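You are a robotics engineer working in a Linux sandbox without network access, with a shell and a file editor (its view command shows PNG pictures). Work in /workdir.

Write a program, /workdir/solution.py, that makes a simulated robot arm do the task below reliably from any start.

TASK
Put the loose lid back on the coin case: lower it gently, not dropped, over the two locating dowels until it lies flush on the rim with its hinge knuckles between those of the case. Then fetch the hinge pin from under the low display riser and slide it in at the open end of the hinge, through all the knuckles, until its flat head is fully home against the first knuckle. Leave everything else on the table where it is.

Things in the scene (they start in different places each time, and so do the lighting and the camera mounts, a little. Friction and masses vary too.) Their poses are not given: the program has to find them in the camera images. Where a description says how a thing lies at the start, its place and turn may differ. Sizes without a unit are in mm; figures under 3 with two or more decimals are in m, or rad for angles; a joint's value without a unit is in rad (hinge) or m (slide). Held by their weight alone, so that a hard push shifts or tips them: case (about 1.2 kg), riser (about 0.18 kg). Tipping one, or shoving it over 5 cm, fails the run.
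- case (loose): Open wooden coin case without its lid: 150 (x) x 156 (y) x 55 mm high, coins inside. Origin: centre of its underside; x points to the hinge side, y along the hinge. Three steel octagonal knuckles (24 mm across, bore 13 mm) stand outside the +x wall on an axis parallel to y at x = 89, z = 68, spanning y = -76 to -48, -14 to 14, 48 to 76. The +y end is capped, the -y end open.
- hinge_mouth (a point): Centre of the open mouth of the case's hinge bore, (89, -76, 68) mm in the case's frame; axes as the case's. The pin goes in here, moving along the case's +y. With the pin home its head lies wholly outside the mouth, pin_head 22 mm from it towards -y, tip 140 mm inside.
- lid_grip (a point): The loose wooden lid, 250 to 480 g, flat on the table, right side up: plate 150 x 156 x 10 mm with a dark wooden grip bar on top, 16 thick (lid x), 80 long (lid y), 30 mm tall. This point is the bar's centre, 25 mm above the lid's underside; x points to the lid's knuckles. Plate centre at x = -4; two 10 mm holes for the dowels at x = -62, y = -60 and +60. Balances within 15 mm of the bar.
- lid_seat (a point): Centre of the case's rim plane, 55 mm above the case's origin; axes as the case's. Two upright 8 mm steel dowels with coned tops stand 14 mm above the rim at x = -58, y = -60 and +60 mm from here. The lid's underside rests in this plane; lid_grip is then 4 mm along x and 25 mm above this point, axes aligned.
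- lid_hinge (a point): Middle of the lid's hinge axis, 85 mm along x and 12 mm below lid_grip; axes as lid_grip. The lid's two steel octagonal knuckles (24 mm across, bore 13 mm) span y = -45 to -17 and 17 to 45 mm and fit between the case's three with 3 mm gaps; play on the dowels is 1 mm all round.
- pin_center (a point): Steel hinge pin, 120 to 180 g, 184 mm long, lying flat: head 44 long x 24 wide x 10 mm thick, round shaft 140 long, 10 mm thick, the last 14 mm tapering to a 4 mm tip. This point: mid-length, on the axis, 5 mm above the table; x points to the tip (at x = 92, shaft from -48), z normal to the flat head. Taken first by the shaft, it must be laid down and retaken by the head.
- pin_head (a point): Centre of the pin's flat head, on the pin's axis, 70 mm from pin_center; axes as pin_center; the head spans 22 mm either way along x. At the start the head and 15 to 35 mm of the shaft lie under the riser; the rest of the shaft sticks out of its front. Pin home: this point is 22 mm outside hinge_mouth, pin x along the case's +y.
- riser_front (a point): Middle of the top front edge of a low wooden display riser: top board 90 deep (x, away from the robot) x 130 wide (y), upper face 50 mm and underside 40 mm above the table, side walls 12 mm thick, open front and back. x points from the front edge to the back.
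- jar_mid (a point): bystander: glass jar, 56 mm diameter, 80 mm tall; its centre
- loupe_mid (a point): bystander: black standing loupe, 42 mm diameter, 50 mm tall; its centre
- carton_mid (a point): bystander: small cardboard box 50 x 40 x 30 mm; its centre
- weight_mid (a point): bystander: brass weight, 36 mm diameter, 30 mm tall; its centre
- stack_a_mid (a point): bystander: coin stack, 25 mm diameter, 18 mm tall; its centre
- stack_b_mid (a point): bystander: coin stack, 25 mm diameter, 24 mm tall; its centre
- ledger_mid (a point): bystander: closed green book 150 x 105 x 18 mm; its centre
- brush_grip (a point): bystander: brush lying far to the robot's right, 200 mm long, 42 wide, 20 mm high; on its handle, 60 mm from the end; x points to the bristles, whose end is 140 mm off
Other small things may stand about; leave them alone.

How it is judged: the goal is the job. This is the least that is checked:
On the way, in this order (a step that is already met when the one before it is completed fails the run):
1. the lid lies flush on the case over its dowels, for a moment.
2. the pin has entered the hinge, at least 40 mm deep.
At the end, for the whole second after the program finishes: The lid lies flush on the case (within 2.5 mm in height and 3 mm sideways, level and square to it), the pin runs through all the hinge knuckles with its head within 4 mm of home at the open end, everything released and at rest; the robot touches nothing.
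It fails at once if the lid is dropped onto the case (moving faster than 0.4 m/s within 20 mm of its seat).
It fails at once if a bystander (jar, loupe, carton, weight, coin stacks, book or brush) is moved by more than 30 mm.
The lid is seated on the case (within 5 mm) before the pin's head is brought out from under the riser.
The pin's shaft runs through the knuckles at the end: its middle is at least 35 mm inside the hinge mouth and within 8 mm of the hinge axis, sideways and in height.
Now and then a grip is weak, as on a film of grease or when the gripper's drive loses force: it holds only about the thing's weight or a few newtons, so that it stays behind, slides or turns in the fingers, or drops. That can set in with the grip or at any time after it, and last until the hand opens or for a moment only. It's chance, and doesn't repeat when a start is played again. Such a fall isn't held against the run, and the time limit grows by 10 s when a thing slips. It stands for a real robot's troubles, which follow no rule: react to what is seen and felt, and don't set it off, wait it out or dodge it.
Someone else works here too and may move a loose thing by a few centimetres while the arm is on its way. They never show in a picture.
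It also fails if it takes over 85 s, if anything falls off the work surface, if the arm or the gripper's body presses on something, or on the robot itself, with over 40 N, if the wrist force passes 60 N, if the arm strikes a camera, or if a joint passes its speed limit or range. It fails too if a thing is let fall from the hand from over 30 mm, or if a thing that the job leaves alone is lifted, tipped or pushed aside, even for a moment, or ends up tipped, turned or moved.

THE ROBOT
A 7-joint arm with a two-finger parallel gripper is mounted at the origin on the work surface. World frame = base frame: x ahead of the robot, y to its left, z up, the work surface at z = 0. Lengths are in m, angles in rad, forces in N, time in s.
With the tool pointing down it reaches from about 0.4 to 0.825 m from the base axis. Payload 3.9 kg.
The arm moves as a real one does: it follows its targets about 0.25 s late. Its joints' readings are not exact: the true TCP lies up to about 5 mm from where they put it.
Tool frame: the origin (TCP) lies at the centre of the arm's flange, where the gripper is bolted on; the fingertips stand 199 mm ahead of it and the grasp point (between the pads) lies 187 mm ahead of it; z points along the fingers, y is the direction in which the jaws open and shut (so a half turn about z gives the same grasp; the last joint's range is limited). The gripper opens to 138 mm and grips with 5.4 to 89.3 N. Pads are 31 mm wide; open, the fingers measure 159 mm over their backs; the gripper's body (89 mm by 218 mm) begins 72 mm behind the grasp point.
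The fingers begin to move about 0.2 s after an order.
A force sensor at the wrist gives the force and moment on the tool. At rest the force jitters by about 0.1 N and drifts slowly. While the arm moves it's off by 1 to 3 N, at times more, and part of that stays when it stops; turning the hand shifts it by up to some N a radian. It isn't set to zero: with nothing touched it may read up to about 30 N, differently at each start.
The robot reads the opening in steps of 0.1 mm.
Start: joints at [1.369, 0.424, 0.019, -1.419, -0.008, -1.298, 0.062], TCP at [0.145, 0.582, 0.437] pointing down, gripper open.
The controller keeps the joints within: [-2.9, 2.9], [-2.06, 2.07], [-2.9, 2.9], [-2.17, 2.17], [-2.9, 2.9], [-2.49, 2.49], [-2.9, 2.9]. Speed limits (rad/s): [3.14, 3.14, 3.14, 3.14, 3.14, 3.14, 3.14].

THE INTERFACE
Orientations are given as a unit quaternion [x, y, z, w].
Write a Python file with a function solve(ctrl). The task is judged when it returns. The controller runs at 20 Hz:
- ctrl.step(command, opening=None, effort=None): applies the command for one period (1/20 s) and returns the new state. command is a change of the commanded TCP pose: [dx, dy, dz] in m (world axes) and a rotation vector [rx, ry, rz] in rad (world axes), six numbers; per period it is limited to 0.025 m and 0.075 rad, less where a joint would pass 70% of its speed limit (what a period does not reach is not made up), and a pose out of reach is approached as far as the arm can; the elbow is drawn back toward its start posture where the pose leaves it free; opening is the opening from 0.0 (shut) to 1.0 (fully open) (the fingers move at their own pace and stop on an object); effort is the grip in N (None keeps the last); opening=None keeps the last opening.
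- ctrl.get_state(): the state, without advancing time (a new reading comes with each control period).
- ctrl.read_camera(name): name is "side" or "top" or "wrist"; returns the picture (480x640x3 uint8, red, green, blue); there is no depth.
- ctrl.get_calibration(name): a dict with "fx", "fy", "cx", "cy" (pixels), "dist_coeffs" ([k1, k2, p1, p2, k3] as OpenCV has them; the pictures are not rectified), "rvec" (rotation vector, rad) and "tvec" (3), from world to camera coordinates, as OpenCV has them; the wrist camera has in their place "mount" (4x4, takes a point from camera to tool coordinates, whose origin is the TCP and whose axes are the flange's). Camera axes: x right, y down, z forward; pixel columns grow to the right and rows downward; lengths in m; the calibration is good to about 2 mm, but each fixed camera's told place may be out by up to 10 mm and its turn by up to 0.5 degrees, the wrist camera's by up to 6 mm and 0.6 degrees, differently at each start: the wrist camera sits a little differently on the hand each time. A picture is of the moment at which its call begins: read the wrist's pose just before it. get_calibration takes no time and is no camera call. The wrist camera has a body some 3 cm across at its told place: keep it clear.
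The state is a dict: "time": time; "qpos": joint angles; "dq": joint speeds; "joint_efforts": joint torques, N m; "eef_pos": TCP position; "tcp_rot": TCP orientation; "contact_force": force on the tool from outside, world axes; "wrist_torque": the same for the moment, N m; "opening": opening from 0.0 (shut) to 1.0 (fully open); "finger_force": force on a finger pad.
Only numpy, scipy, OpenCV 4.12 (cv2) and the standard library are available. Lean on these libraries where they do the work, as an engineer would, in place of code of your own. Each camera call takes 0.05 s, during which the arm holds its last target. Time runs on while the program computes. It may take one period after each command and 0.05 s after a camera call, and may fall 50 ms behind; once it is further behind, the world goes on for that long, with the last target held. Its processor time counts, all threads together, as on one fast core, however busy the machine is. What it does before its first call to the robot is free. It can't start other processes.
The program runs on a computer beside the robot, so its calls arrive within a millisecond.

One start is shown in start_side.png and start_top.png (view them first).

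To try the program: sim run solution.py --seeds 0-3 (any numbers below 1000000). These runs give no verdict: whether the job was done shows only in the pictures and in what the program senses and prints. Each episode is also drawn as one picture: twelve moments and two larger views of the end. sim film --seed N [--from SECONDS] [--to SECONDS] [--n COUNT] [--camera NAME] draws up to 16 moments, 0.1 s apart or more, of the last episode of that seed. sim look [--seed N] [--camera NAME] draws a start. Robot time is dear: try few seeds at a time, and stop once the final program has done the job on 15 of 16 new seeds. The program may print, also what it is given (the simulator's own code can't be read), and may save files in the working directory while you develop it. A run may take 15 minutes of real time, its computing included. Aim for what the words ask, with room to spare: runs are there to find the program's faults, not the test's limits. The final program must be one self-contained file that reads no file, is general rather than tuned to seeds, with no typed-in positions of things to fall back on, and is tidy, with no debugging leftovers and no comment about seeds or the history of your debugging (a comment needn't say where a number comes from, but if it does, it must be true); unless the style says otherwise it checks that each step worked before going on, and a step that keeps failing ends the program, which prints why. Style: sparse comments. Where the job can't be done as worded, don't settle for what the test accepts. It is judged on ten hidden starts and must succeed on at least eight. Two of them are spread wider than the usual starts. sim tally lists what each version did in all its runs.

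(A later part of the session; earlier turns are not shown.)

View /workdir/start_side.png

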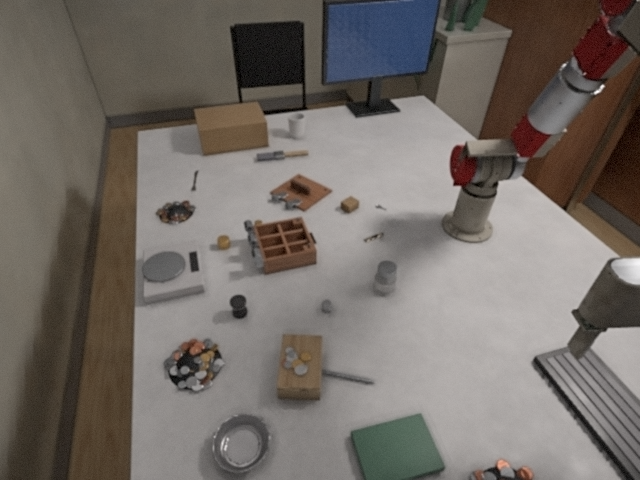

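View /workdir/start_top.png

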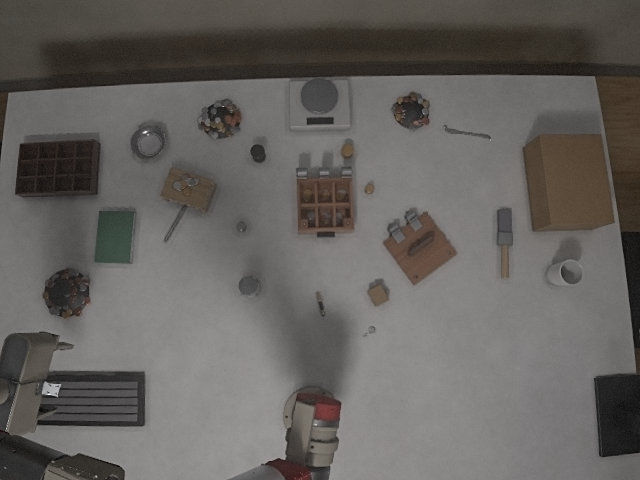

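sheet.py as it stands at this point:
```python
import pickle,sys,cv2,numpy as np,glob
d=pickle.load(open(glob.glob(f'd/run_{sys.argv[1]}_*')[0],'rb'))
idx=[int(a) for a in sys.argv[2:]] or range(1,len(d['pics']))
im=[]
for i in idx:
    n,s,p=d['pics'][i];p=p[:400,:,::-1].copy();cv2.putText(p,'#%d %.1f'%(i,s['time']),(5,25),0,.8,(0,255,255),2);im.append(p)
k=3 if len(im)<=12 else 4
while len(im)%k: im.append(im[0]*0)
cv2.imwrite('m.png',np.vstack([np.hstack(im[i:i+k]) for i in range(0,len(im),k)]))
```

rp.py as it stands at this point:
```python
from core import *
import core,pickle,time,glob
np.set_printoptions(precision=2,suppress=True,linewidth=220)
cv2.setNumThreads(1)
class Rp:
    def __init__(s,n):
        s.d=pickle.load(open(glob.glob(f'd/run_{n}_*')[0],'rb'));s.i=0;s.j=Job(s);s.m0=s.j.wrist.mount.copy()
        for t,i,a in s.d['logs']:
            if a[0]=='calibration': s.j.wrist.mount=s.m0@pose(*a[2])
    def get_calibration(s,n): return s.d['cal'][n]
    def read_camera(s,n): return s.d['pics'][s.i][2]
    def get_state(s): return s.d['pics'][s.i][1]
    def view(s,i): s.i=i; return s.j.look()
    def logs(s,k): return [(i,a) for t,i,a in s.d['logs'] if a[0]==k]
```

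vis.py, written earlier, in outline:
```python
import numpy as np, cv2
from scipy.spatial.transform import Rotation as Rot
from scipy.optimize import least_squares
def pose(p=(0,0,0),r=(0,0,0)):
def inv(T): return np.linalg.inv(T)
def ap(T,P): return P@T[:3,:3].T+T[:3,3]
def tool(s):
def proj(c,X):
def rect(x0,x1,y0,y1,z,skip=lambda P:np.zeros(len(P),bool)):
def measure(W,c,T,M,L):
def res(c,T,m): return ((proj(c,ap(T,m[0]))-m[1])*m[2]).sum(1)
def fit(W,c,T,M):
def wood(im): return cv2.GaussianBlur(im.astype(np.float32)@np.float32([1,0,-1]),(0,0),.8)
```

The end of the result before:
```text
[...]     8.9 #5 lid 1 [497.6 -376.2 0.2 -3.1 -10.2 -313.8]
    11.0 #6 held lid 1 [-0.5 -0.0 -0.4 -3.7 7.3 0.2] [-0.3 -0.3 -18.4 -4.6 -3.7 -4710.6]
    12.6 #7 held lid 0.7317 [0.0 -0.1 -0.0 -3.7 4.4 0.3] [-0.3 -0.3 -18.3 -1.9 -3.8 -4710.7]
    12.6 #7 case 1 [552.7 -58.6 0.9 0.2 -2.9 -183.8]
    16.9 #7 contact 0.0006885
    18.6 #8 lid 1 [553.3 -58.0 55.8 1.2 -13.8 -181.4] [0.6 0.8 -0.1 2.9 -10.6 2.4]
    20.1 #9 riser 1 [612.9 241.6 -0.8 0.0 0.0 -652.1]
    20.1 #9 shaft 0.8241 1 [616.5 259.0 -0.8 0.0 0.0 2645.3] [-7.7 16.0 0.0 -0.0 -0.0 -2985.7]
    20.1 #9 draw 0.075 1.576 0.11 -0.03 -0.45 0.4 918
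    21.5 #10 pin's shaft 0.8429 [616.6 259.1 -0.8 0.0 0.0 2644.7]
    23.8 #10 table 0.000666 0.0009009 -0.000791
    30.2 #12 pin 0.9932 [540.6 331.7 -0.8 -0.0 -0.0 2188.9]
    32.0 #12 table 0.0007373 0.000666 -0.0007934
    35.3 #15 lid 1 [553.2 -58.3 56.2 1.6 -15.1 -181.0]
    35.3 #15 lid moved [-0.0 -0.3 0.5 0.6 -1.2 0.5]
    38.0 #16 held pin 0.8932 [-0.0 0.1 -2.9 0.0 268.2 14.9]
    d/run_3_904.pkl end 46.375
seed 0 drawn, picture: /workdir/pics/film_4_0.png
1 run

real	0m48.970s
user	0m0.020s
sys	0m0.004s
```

```bash
cd /workdir; python3 sheet.py 3 10 11 12 13 14 15 16 17 18; cat > push.py <<'E'
from rp import *
import sys
r=Rp(sys.argv[1])
L=r.logs('push')
for i,a in L[:-12:int(sys.argv[2]) if len(sys.argv)>2 else 4]+L[-12:]: print(a[1]*1e3,*a[2:])
E
python3 push.py 3
```

View /workdir/m.png

```text
[-152.57    0.      2.09   -1.62    0.4    -0.89] [ 0.25  0.19 -0.13]
[-152.08   -0.38    2.13   -2.36    0.64   -3.28] [ 0.07 -0.39 -0.36]
[-148.96    0.44    0.95   -1.09    0.79   -4.16] [-0.31  0.12 -0.12]
[-141.22   -0.31   -0.02   -0.28   -0.33    0.99] [ 0.7   0.05 -0.83]
[-135.37   -0.65   -0.41    0.33   -0.28    3.98] [ 0.11  0.16 -0.  ]
[-134.88    0.36   -0.32    0.59    1.85   -1.95] [-1.66  0.73 -0.14]
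[-131.75    0.09    0.06   -0.24    2.89   -5.18] [-2.75 -0.61 -0.31]
[-125.76   -0.01   -0.19    0.41    0.41   -0.32] [-2.41  0.09  0.01]
[-118.52   -0.07   -0.15    0.53   -0.78    2.54] [-2.37 -0.69  0.36]
[-111.28   -0.16   -0.1     0.15   -1.78    2.66] [-2.43 -1.2  -0.41]
[-104.64   -0.12   -0.06   -0.17   -2.17    1.19] [-2.54 -0.4  -0.63]
[-97.77  -0.1   -0.09  -0.51  -2.89  -0.77] [-2.06 -1.1   0.42]
[-90.79  -0.22  -0.09  -0.76  -2.68  -1.56] [-2.21 -1.81 -0.19]
[-85.11  -0.2    0.19  -0.65   0.36  -0.84] [-3.04 -2.1   0.07]
[-78.72   0.1    0.19   0.11   1.85   0.21] [-2.83 -1.64  0.84]
[-70.91   0.25  -0.07   0.93   1.1    1.95] [-2.48 -1.81  0.44]
[-63.95   0.4   -0.17   1.21   0.94   1.87] [-2.32 -2.12  0.17]
[-56.84   0.39  -0.23   1.11   0.55   1.41] [-1.96 -1.44 -0.52]
[-49.79   0.25  -0.17   0.7    0.26   0.77] [-2.32 -0.92 -0.18]
[-42.76   0.07  -0.07   0.17   0.03   0.09] [-2.16 -0.99  0.15]
[-35.72  -0.12   0.04  -0.33  -0.18  -0.52] [-1.63 -1.24 -0.33]
[-28.67  -0.26   0.13  -0.73  -0.42  -1.01] [-2.46 -1.23 -0.24]
[-21.58  -0.26   0.14  -0.77  -0.66  -1.15] [-2.3  -1.18  0.03]
[-14.82  -0.2    0.14  -0.54   0.02  -0.53] [-1.92 -1.79 -0.05]
[-8.11 -0.1   0.02 -0.09 -0.35  0.83] [-0.72 -1.25 -0.02]
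[-6.93 -0.06  0.02 -0.15  0.52 -0.07] [-2.01 -1.33  0.09]
[-5.52  0.12 -0.02  0.19  0.5  -0.19] [-1.81 -1.37  0.27]
[-4.01  0.27 -0.04  0.54  0.49 -0.28] [-1.57 -1.19 -0.03]
[-1.79 -0.06 -0.06 -0.07 -0.22  0.6 ] [-1.53 -1.32  0.13]
[-0.39 -0.01 -0.03  0.09 -0.28  0.36] [-1.78 -1.28 -0.18]
[-0.05  0.02 -0.03  0.15 -0.31  0.31] [-1.75 -1.31 -0.26]
[ 0.26  0.03 -0.02  0.18 -0.31  0.21] [-1.83 -1.36  0.03]
[ 0.57 -0.05 -0.02 -0.11 -0.3   0.16] [-1.85 -1.35 -0.05]
[ 0.88 -0.14  0.   -0.36 -0.27 -0.03] [-1.96 -1.35 -0.21]
[ 1.16 -0.14  0.03 -0.36 -0.25 -0.07] [-1.88 -1.34 -0.23]
[ 1.48 -0.08  0.02 -0.25 -0.27 -0.07] [-1.48 -1.25 -0.11]
[ 1.84 -0.06  0.01 -0.19 -0.29 -0.21] [-1.66 -1.48 -0.24]
[ 2.16 -0.06  0.03 -0.18 -0.29 -0.27] [-1.67 -1.36 -0.4 ]
[ 2.44 -0.03  0.03 -0.1  -0.15 -0.25] [-1.62 -0.92 -0.4 ]
[ 2.67 -0.03  0.05 -0.07  0.15 -0.02] [-1.83 -0.96 -0.55]
[ 2.93  0.02  0.05  0.02  0.27 -0.02] [-1.54 -0.78 -0.33]
```

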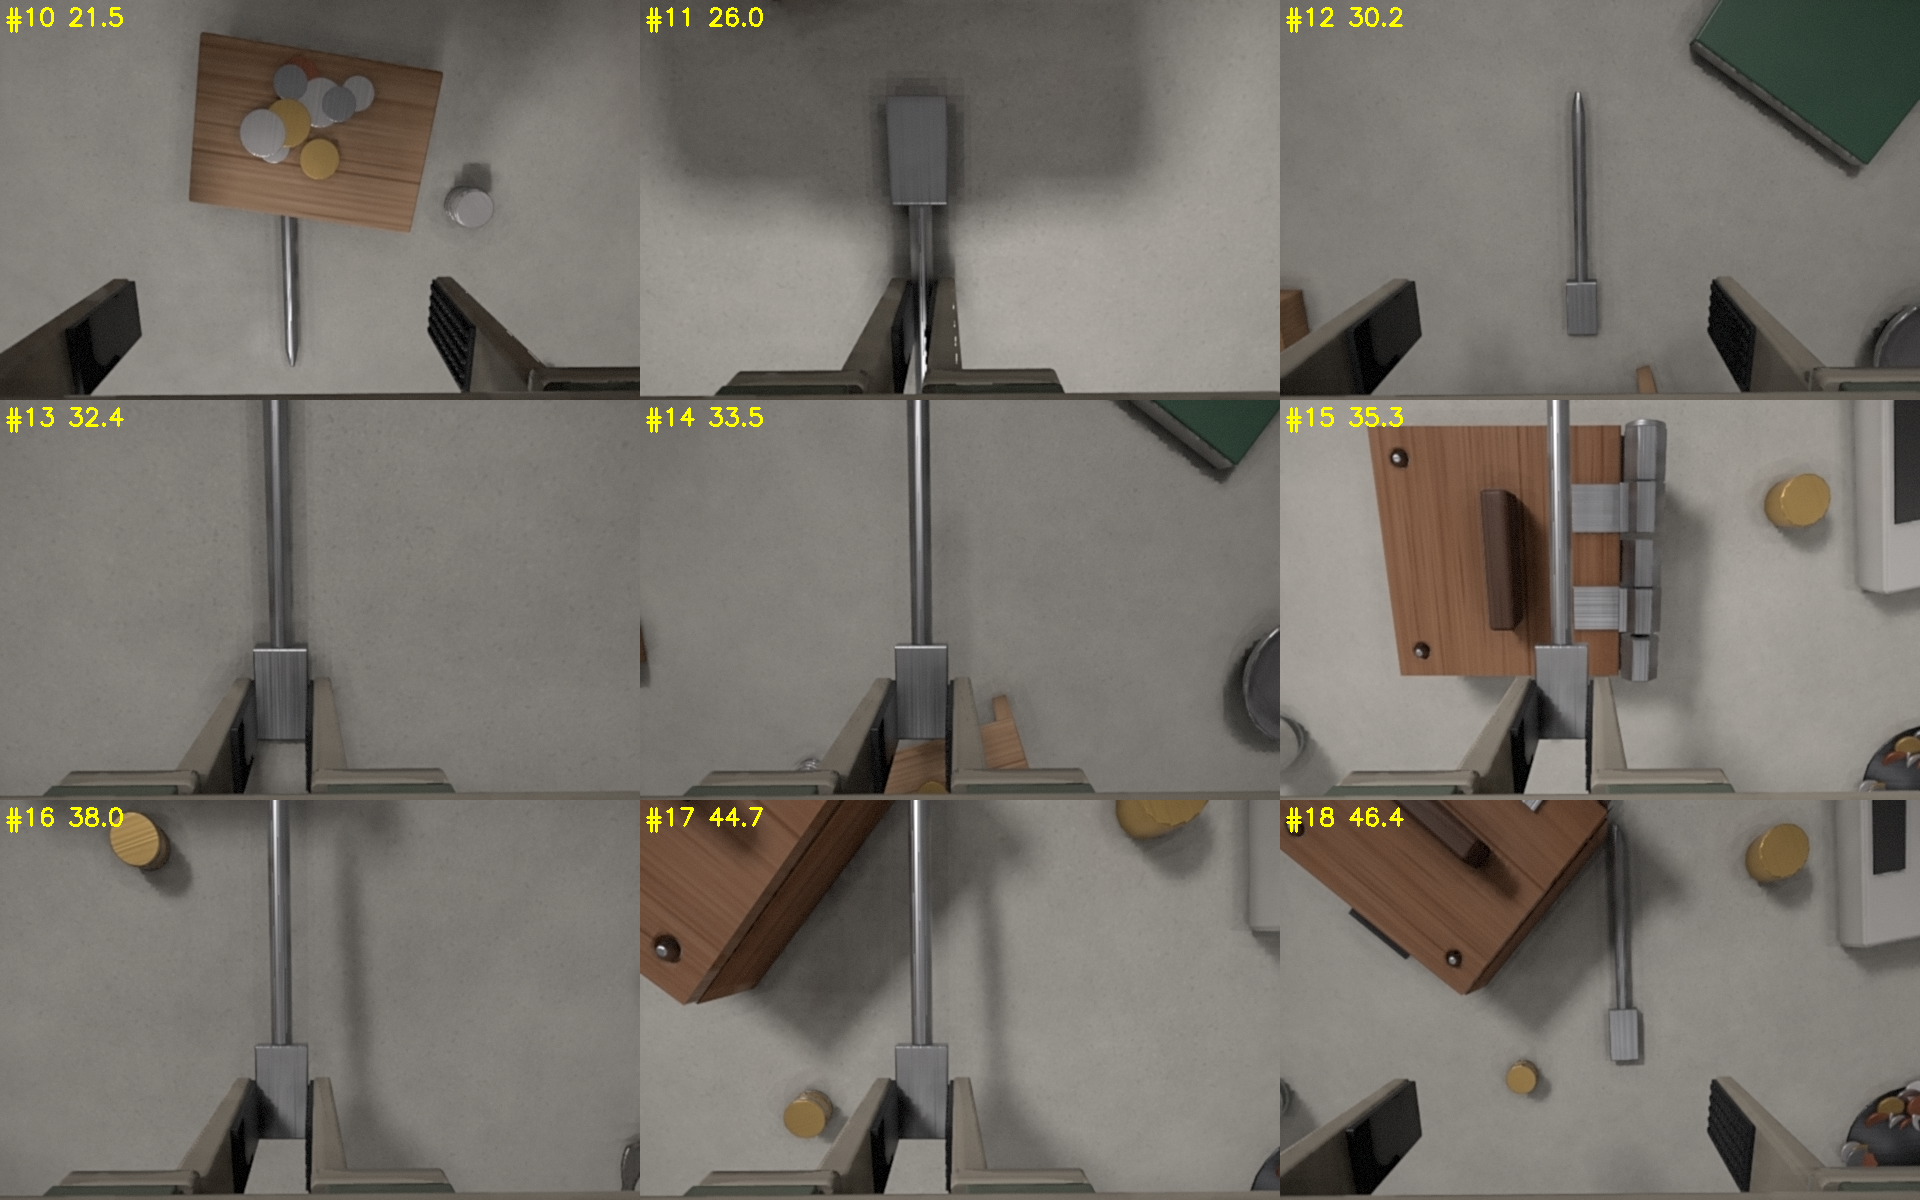

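```bash
cd /workdir; sim film --seed 0 --from 31.5 --to 40 --n 8 --camera side; cat > plot.py <<'E'
import numpy as np,cv2
def plot(t,series,name='m2.png',W=1900,H=200):
    ims=[]
    for lab,ys,lim in series:
        im=np.full((H,W,3),255,np.uint8);X=lambda x:((x-t[0])/(t[-1]-t[0])*(W-1))
        for s in np.arange(np.ceil(t[0]),t[-1]): cv2.line(im,(int(X(s)),0),(int(X(s)),H),(220,220,220));cv2.putText(im,'%d'%s,(int(X(s)),H-4),0,.4,(0,0,0))
        for f in (.25,.5,.75): im[int(H*f)]=200
        im[0]=0
        for y,c in zip(np.atleast_2d(ys.T),[(0,0,255),(0,160,0),(255,0,0)]):
            cv2.polylines(im,[np.c_[X(t),H/2-np.clip(y/lim,-1,1)*H/2].astype(np.int32)],False,c,1,cv2.LINE_AA)
        cv2.putText(im,f'{lab} +-{lim}',(5,15),0,.5,(0,0,0));ims.append(im)
    cv2.imwrite(name,np.vstack(ims))
E
cat > tr.py <<'E'
from rp import *
from plot import plot
import sys
r=Rp(sys.argv[1]);t0,t1=map(float,sys.argv[2:4]);S=[s for s in r.d['steps'] if t0<=s[0]['time']<=t1]
t=np.array([s[0]['time'] for s in S]);g=lambda k:np.array([s[0][k] for s in S])
H=[]
for s in S: r.j.arm.state=s[0];H.append(coords(r.j.arm.hand))
H=np.array(H);C=np.array([s[1] for s in S]);F=g('contact_force');M=g('wrist_torque')
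plot(t,[('cmd v mm/step',C[:,:3]*1e3,4),('hand v',np.diff(H[:,:3],axis=0,prepend=H[:1,:3])*1e3,4),('cmd w',C[:,3:]*1e3,4),('tilt,dyaw mrad',np.c_[H[:,3:5],np.diff(H[:,5],prepend=H[0,5])]*1e3,10),('dq',g('dq')[:,[0,2,4]],.2),('F',F-F[0],8),('M',M-M[0],.5),('finger F, gap',np.c_[g('finger_force'),g('opening')*138*2],100)])
E
python3 tr.py 3 30 42
```

View /workdir/m2.png

```text
picture: /workdir/pics/part_0_0.png
```

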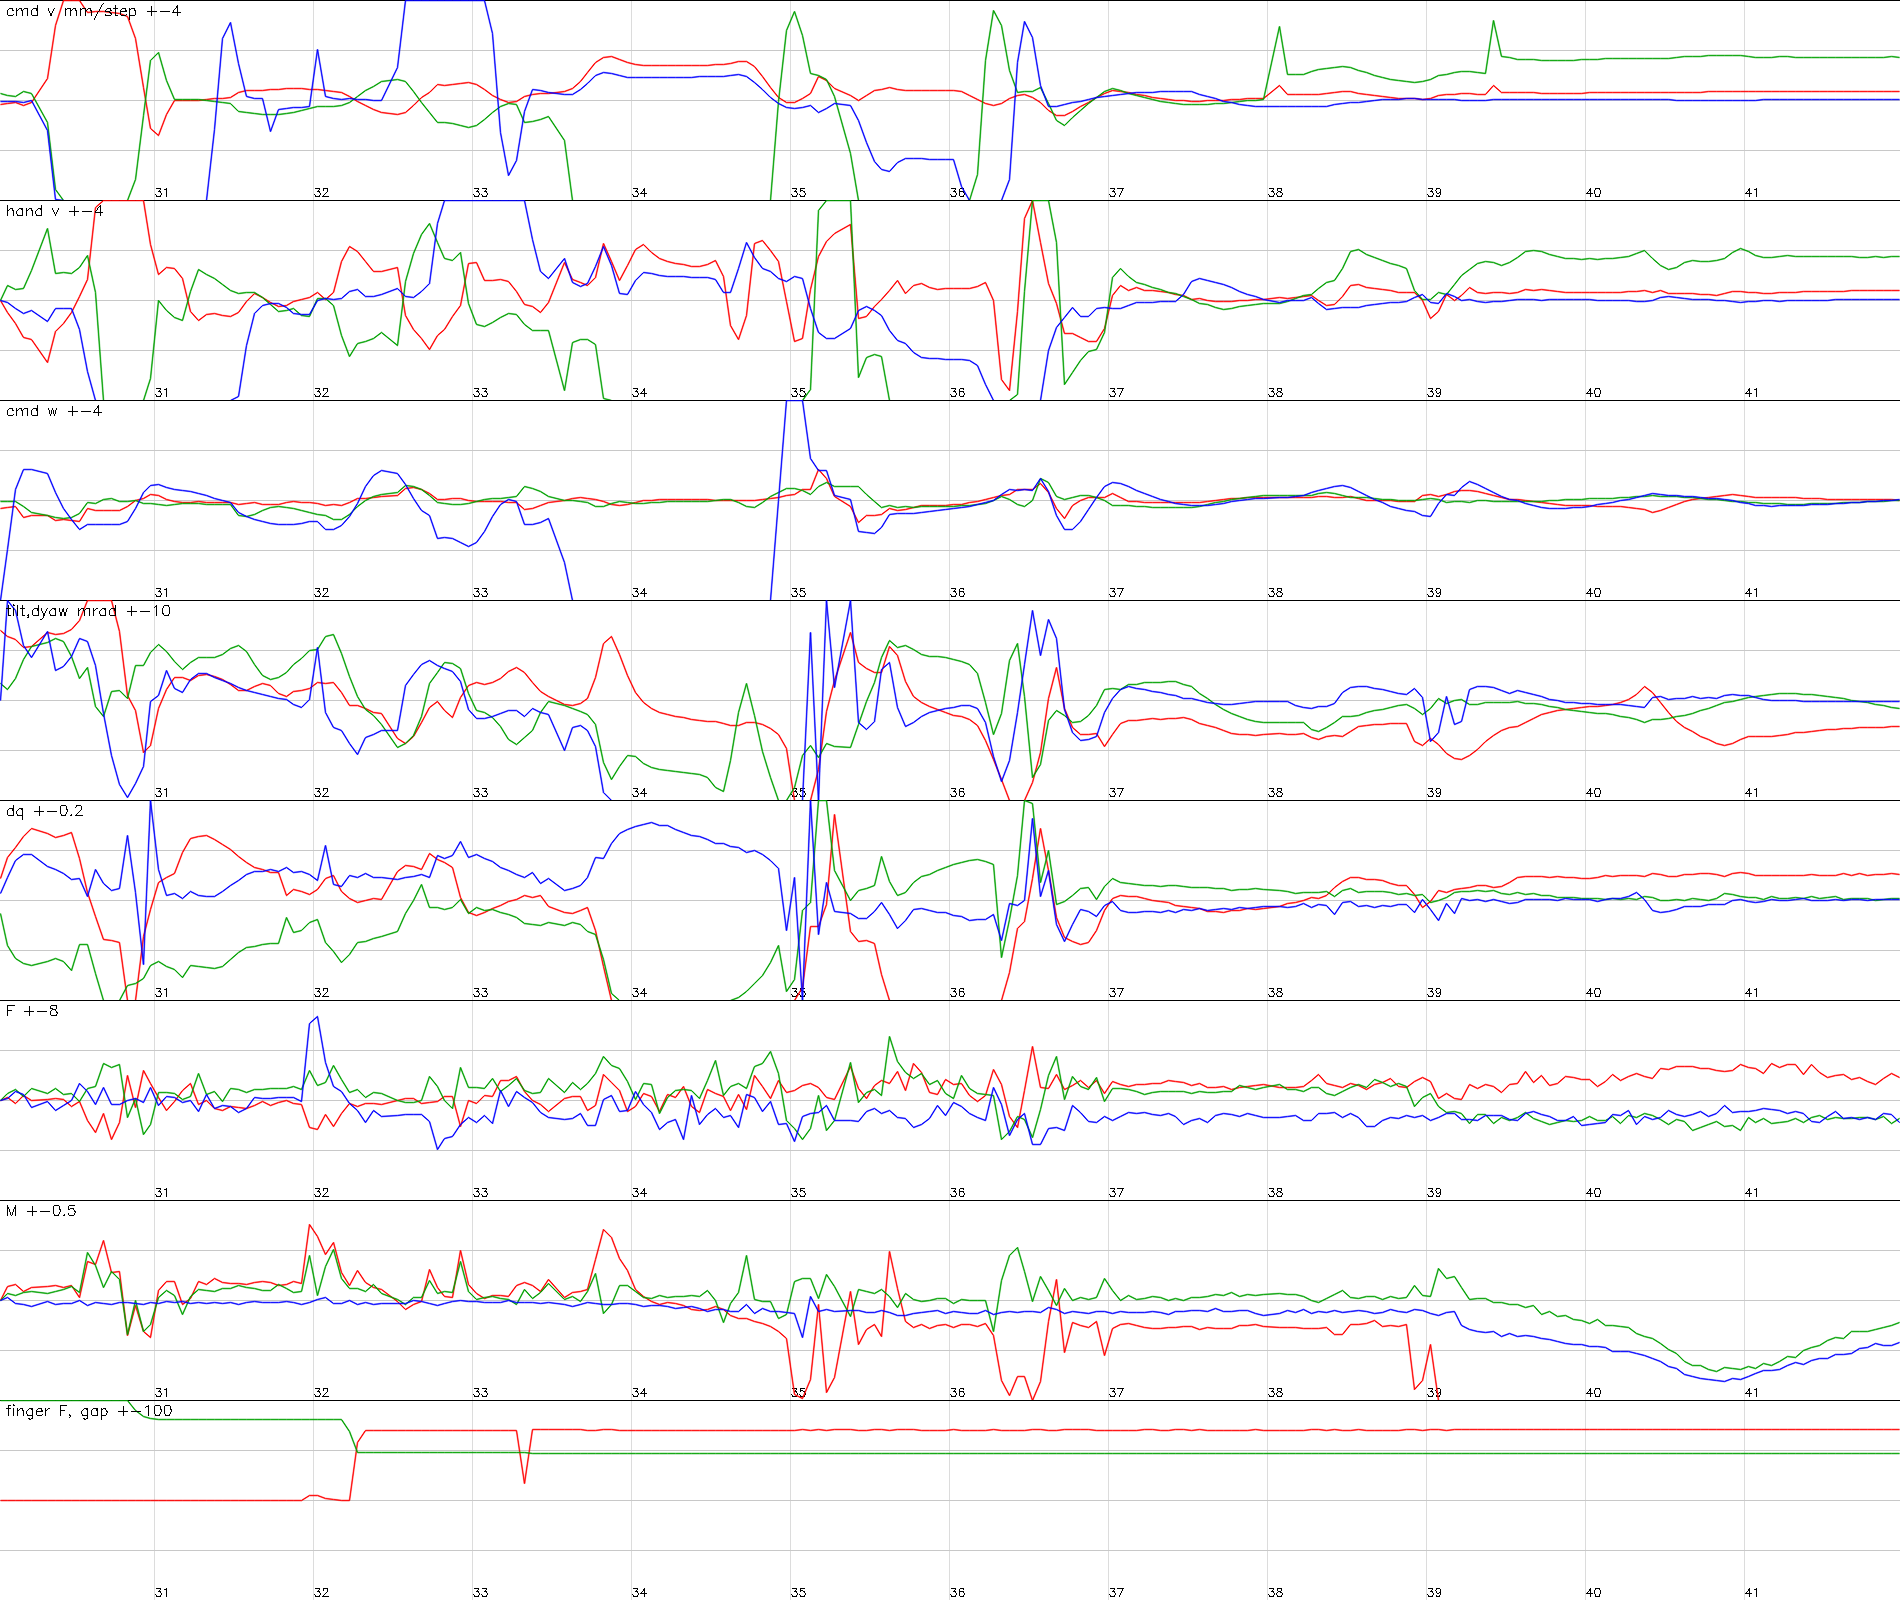

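View /workdir/pics/part_0_0.png

```bash
cd /workdir; cat > t5.py <<'E'
from rp import *
from plot import plot
from scipy.signal import lfilter
r=Rp(3);S=r.d['steps']
print([(round(s[0]['time'],2),round(s[0]['finger_force'],1),round(s[0]['opening']*138,2)) for s in S if 32.1<s[0]['time']<33.8])
t=np.array([s[0]['time'] for s in S]);C=np.array([s[1] for s in S])
p=np.array([.145,.582,.437])+np.cumsum(C[:,:3],0)
R=Rotation.from_quat(S[0][0]['tcp_rot']);y=[]
for c in C: R=Rotation.from_rotvec(c[3:])*R;m=R.as_matrix();y.append([m[0,2],m[1,2],np.arctan2(m[1,0],m[0,0])])
y=np.array(y);y[:,2]=np.unwrap(y[:,2]);U=np.c_[p,y]
m=Rotation.from_quat([s[0]['tcp_rot'] for s in S]).as_matrix();Y=np.c_[[s[0]['eef_pos'] for s in S],m[:,0,2],m[:,1,2],np.unwrap(np.arctan2(m[:,1,0],m[:,0,0]))]
tt=np.arange(t[0],t[-1],1/600);Ui=U[np.searchsorted(t-.05,tt)-1]
best=[]
for dl in range(0,120,6):
  for tau in np.arange(.04,.22,.01):
   for tau2 in (.001,.02,.04,.06,.08):
    a=1-np.exp(-1/600/tau);b=1-np.exp(-1/600/tau2);z=lfilter([b],[1,b-1],lfilter(np.r_[np.zeros(dl),a],[1,a-1],Ui-Ui[0],axis=0),axis=0)+Ui[0]
    e=Y-z[np.minimum(np.searchsorted(tt,t),len(tt)-1)];best.append((e[20:,:3].std(0).mean(),dl/600,tau,tau2,e))
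best.sort(key=lambda b:b[0]);print([b[:4] for b in best[:4]]);e=best[0][4];e=e-np.median(e,0)
dq=np.array([s[0]['dq'] for s in S]);q=np.array([s[0]['qpos'] for s in S])
plot(t,[('pos err',e[:,:3]*1e3,5),('rot err',e[:,3:]*1e3,20),('dq',dq[:,[0,2,4]],.5),('q3,q5',q[:,[2,4]],.6)],H=300)
E
python3 t5.py
```

View /workdir/m2.png

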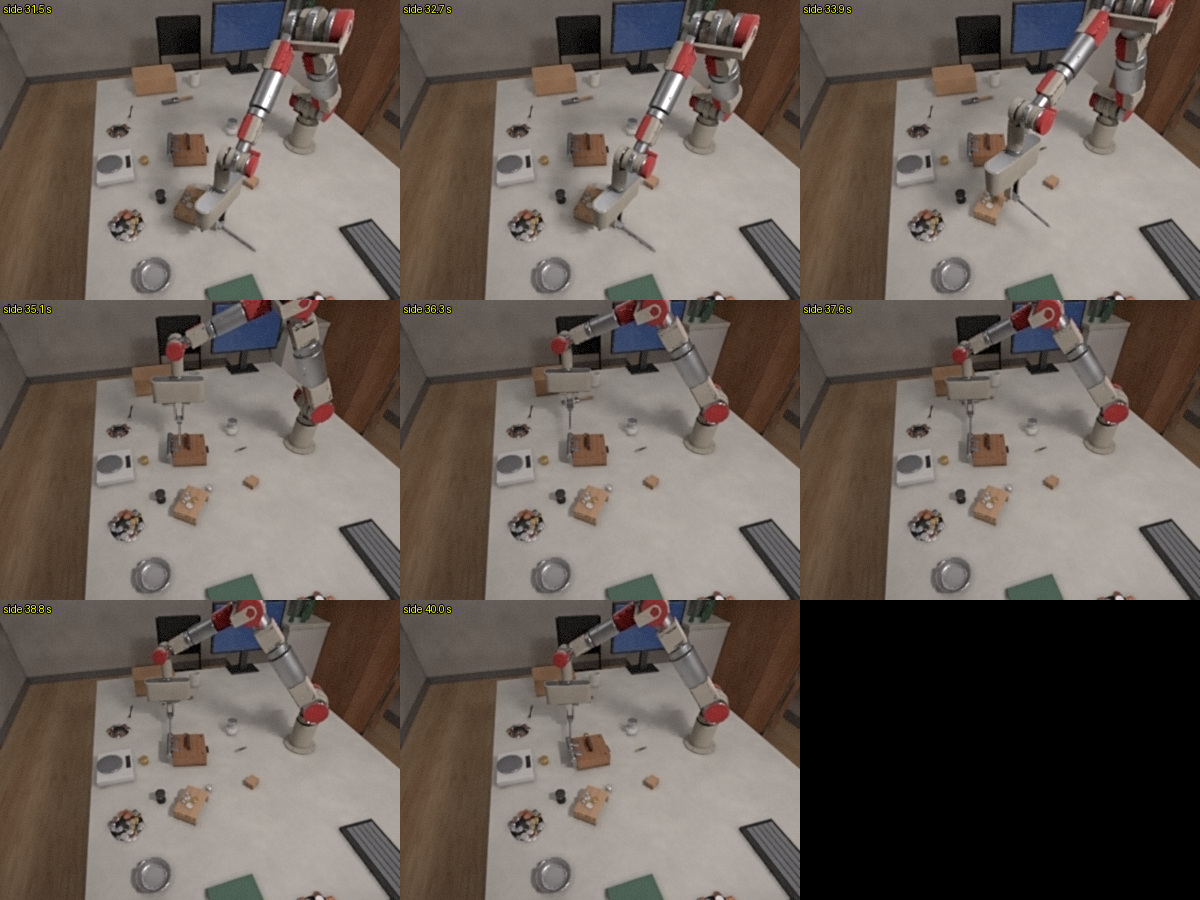

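```text
[(32.12, 0.3, 40.0), (32.17, 0.0, 40.0), (32.23, 0.0, 34.05), (32.27, 57.1, 23.67), (32.33, 70.0, 23.53), (32.38, 70.0, 23.53), (32.42, 70.0, 23.53), (32.52, 70.0, 23.53), (32.58, 70.0, 23.53), (32.62, 70.0, 23.53), (32.67, 70.0, 23.53), (32.73, 70.0, 23.53), (32.77, 70.0, 23.53), (32.83, 70.0, 23.53), (32.88, 70.0, 23.53), (32.92, 70.0, 23.53), (32.98, 70.0, 23.53), (33.02, 70.0, 23.53), (33.08, 70.0, 23.53), (33.12, 70.0, 23.53), (33.17, 70.0, 23.53), (33.23, 70.0, 23.53), (33.27, 70.0, 23.53), (33.33, 17.0, 23.95), (33.38, 70.0, 23.39), (33.42, 70.0, 23.39), (33.48, 70.0, 23.39), (33.58, 70.0, 23.39), (33.62, 70.0, 23.39), (33.67, 70.0, 23.39), (33.73, 70.0, 23.39), (33.77, 70.0, 23.39)]
[(np.float64(0.002719694872341055), 0.13, np.float64(0.1), 0.04), (np.float64(0.00272027525384029), 0.12, np.float64(0.07), 0.08), (np.float64(0.00272055741984155), 0.13, np.float64(0.08000000000000002), 0.06), (np.float64(0.0027205574198415805), 0.13, np.float64(0.060000000000000005), 0.08)]
```

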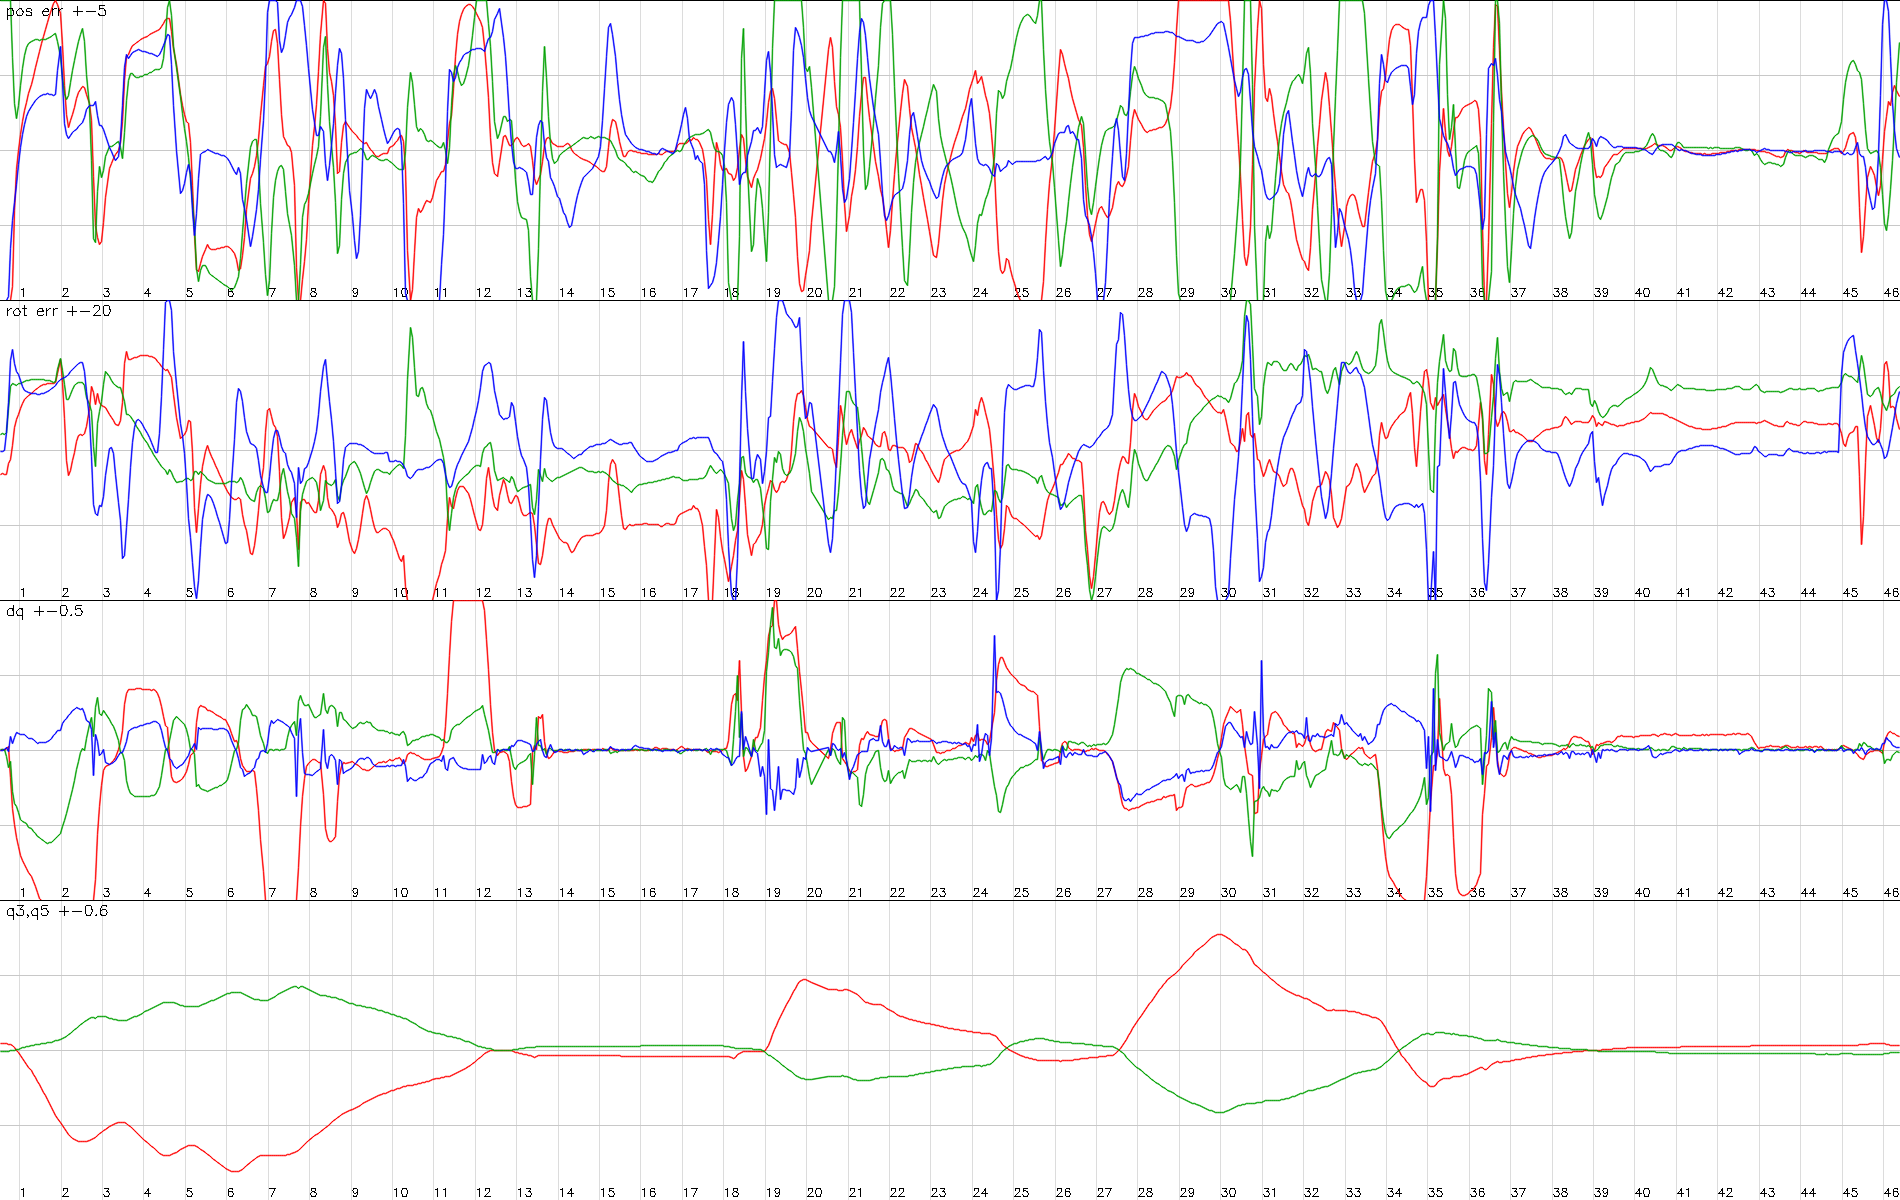

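```bash
cd /workdir; cat > t6.py <<'E'
from rp import *
import vis
T=vis.fk(np.array([1.369, 0.424, 0.019, -1.419, -0.008, -1.298, 0.062]));print(T[:3,3]*1e3,coords(T@FLANGE_HAND)*1e3)
r=Rp(3)
def pe(eye):
    h=block_edges(eye,-22,22,-12,12,10,10);return np.vstack([shaft_edges(eye),h[(h[:,0]<.0219)|(abs(h[:,1])>.006)]])
for th in (PIN,PIN._replace(edges=pe)):
  for i in (13,14,15,16,17):
    v=r.view(i);g=v.base@pose(.004,0,-.0012)
    f=v.fit(th,g,np.array([.01,1e-5,1e-5,1e-4,.2,1e-4]),(7,4,3));print(i,round(f.share,2),offset(g,f.pose)*1e3)
im=np.hstack([cv2.resize(r.d['pics'][i][2][:400,220:350,::-1],None,fx=3,fy=3,interpolation=2) for i in (13,14,15,16)]);cv2.imwrite('m.png',im)
E
python3 t6.py
```

View /workdir/m.png

```text
[144.79 582.27 437.61] [ 144.79  582.41  238.61    0.68   -0.01 1326.47]
13 0.96 [ 2.82 -0.   -0.    0.   13.8  -0.  ]
14 0.98 [  1.67   0.    -0.     0.   139.14   0.01]
15 0.84 [ -4.14   0.    -0.     0.   124.27   0.01]
16 0.87 [-15.62   0.    -0.     0.   112.74   0.01]
17 0.67 [-15.27   0.    -0.     0.   131.17   0.  ]
13 0.92 [ 4.31 -0.    0.    0.   15.88 -0.  ]
14 0.94 [  1.62   0.    -0.     0.   139.16   0.01]
15 0.82 [ -4.14   0.    -0.     0.   124.27   0.01]
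16 0.85 [-15.62   0.    -0.     0.   112.74   0.01]
17 0.66 [-15.27   0.    -0.     0.   131.17   0.  ]
```

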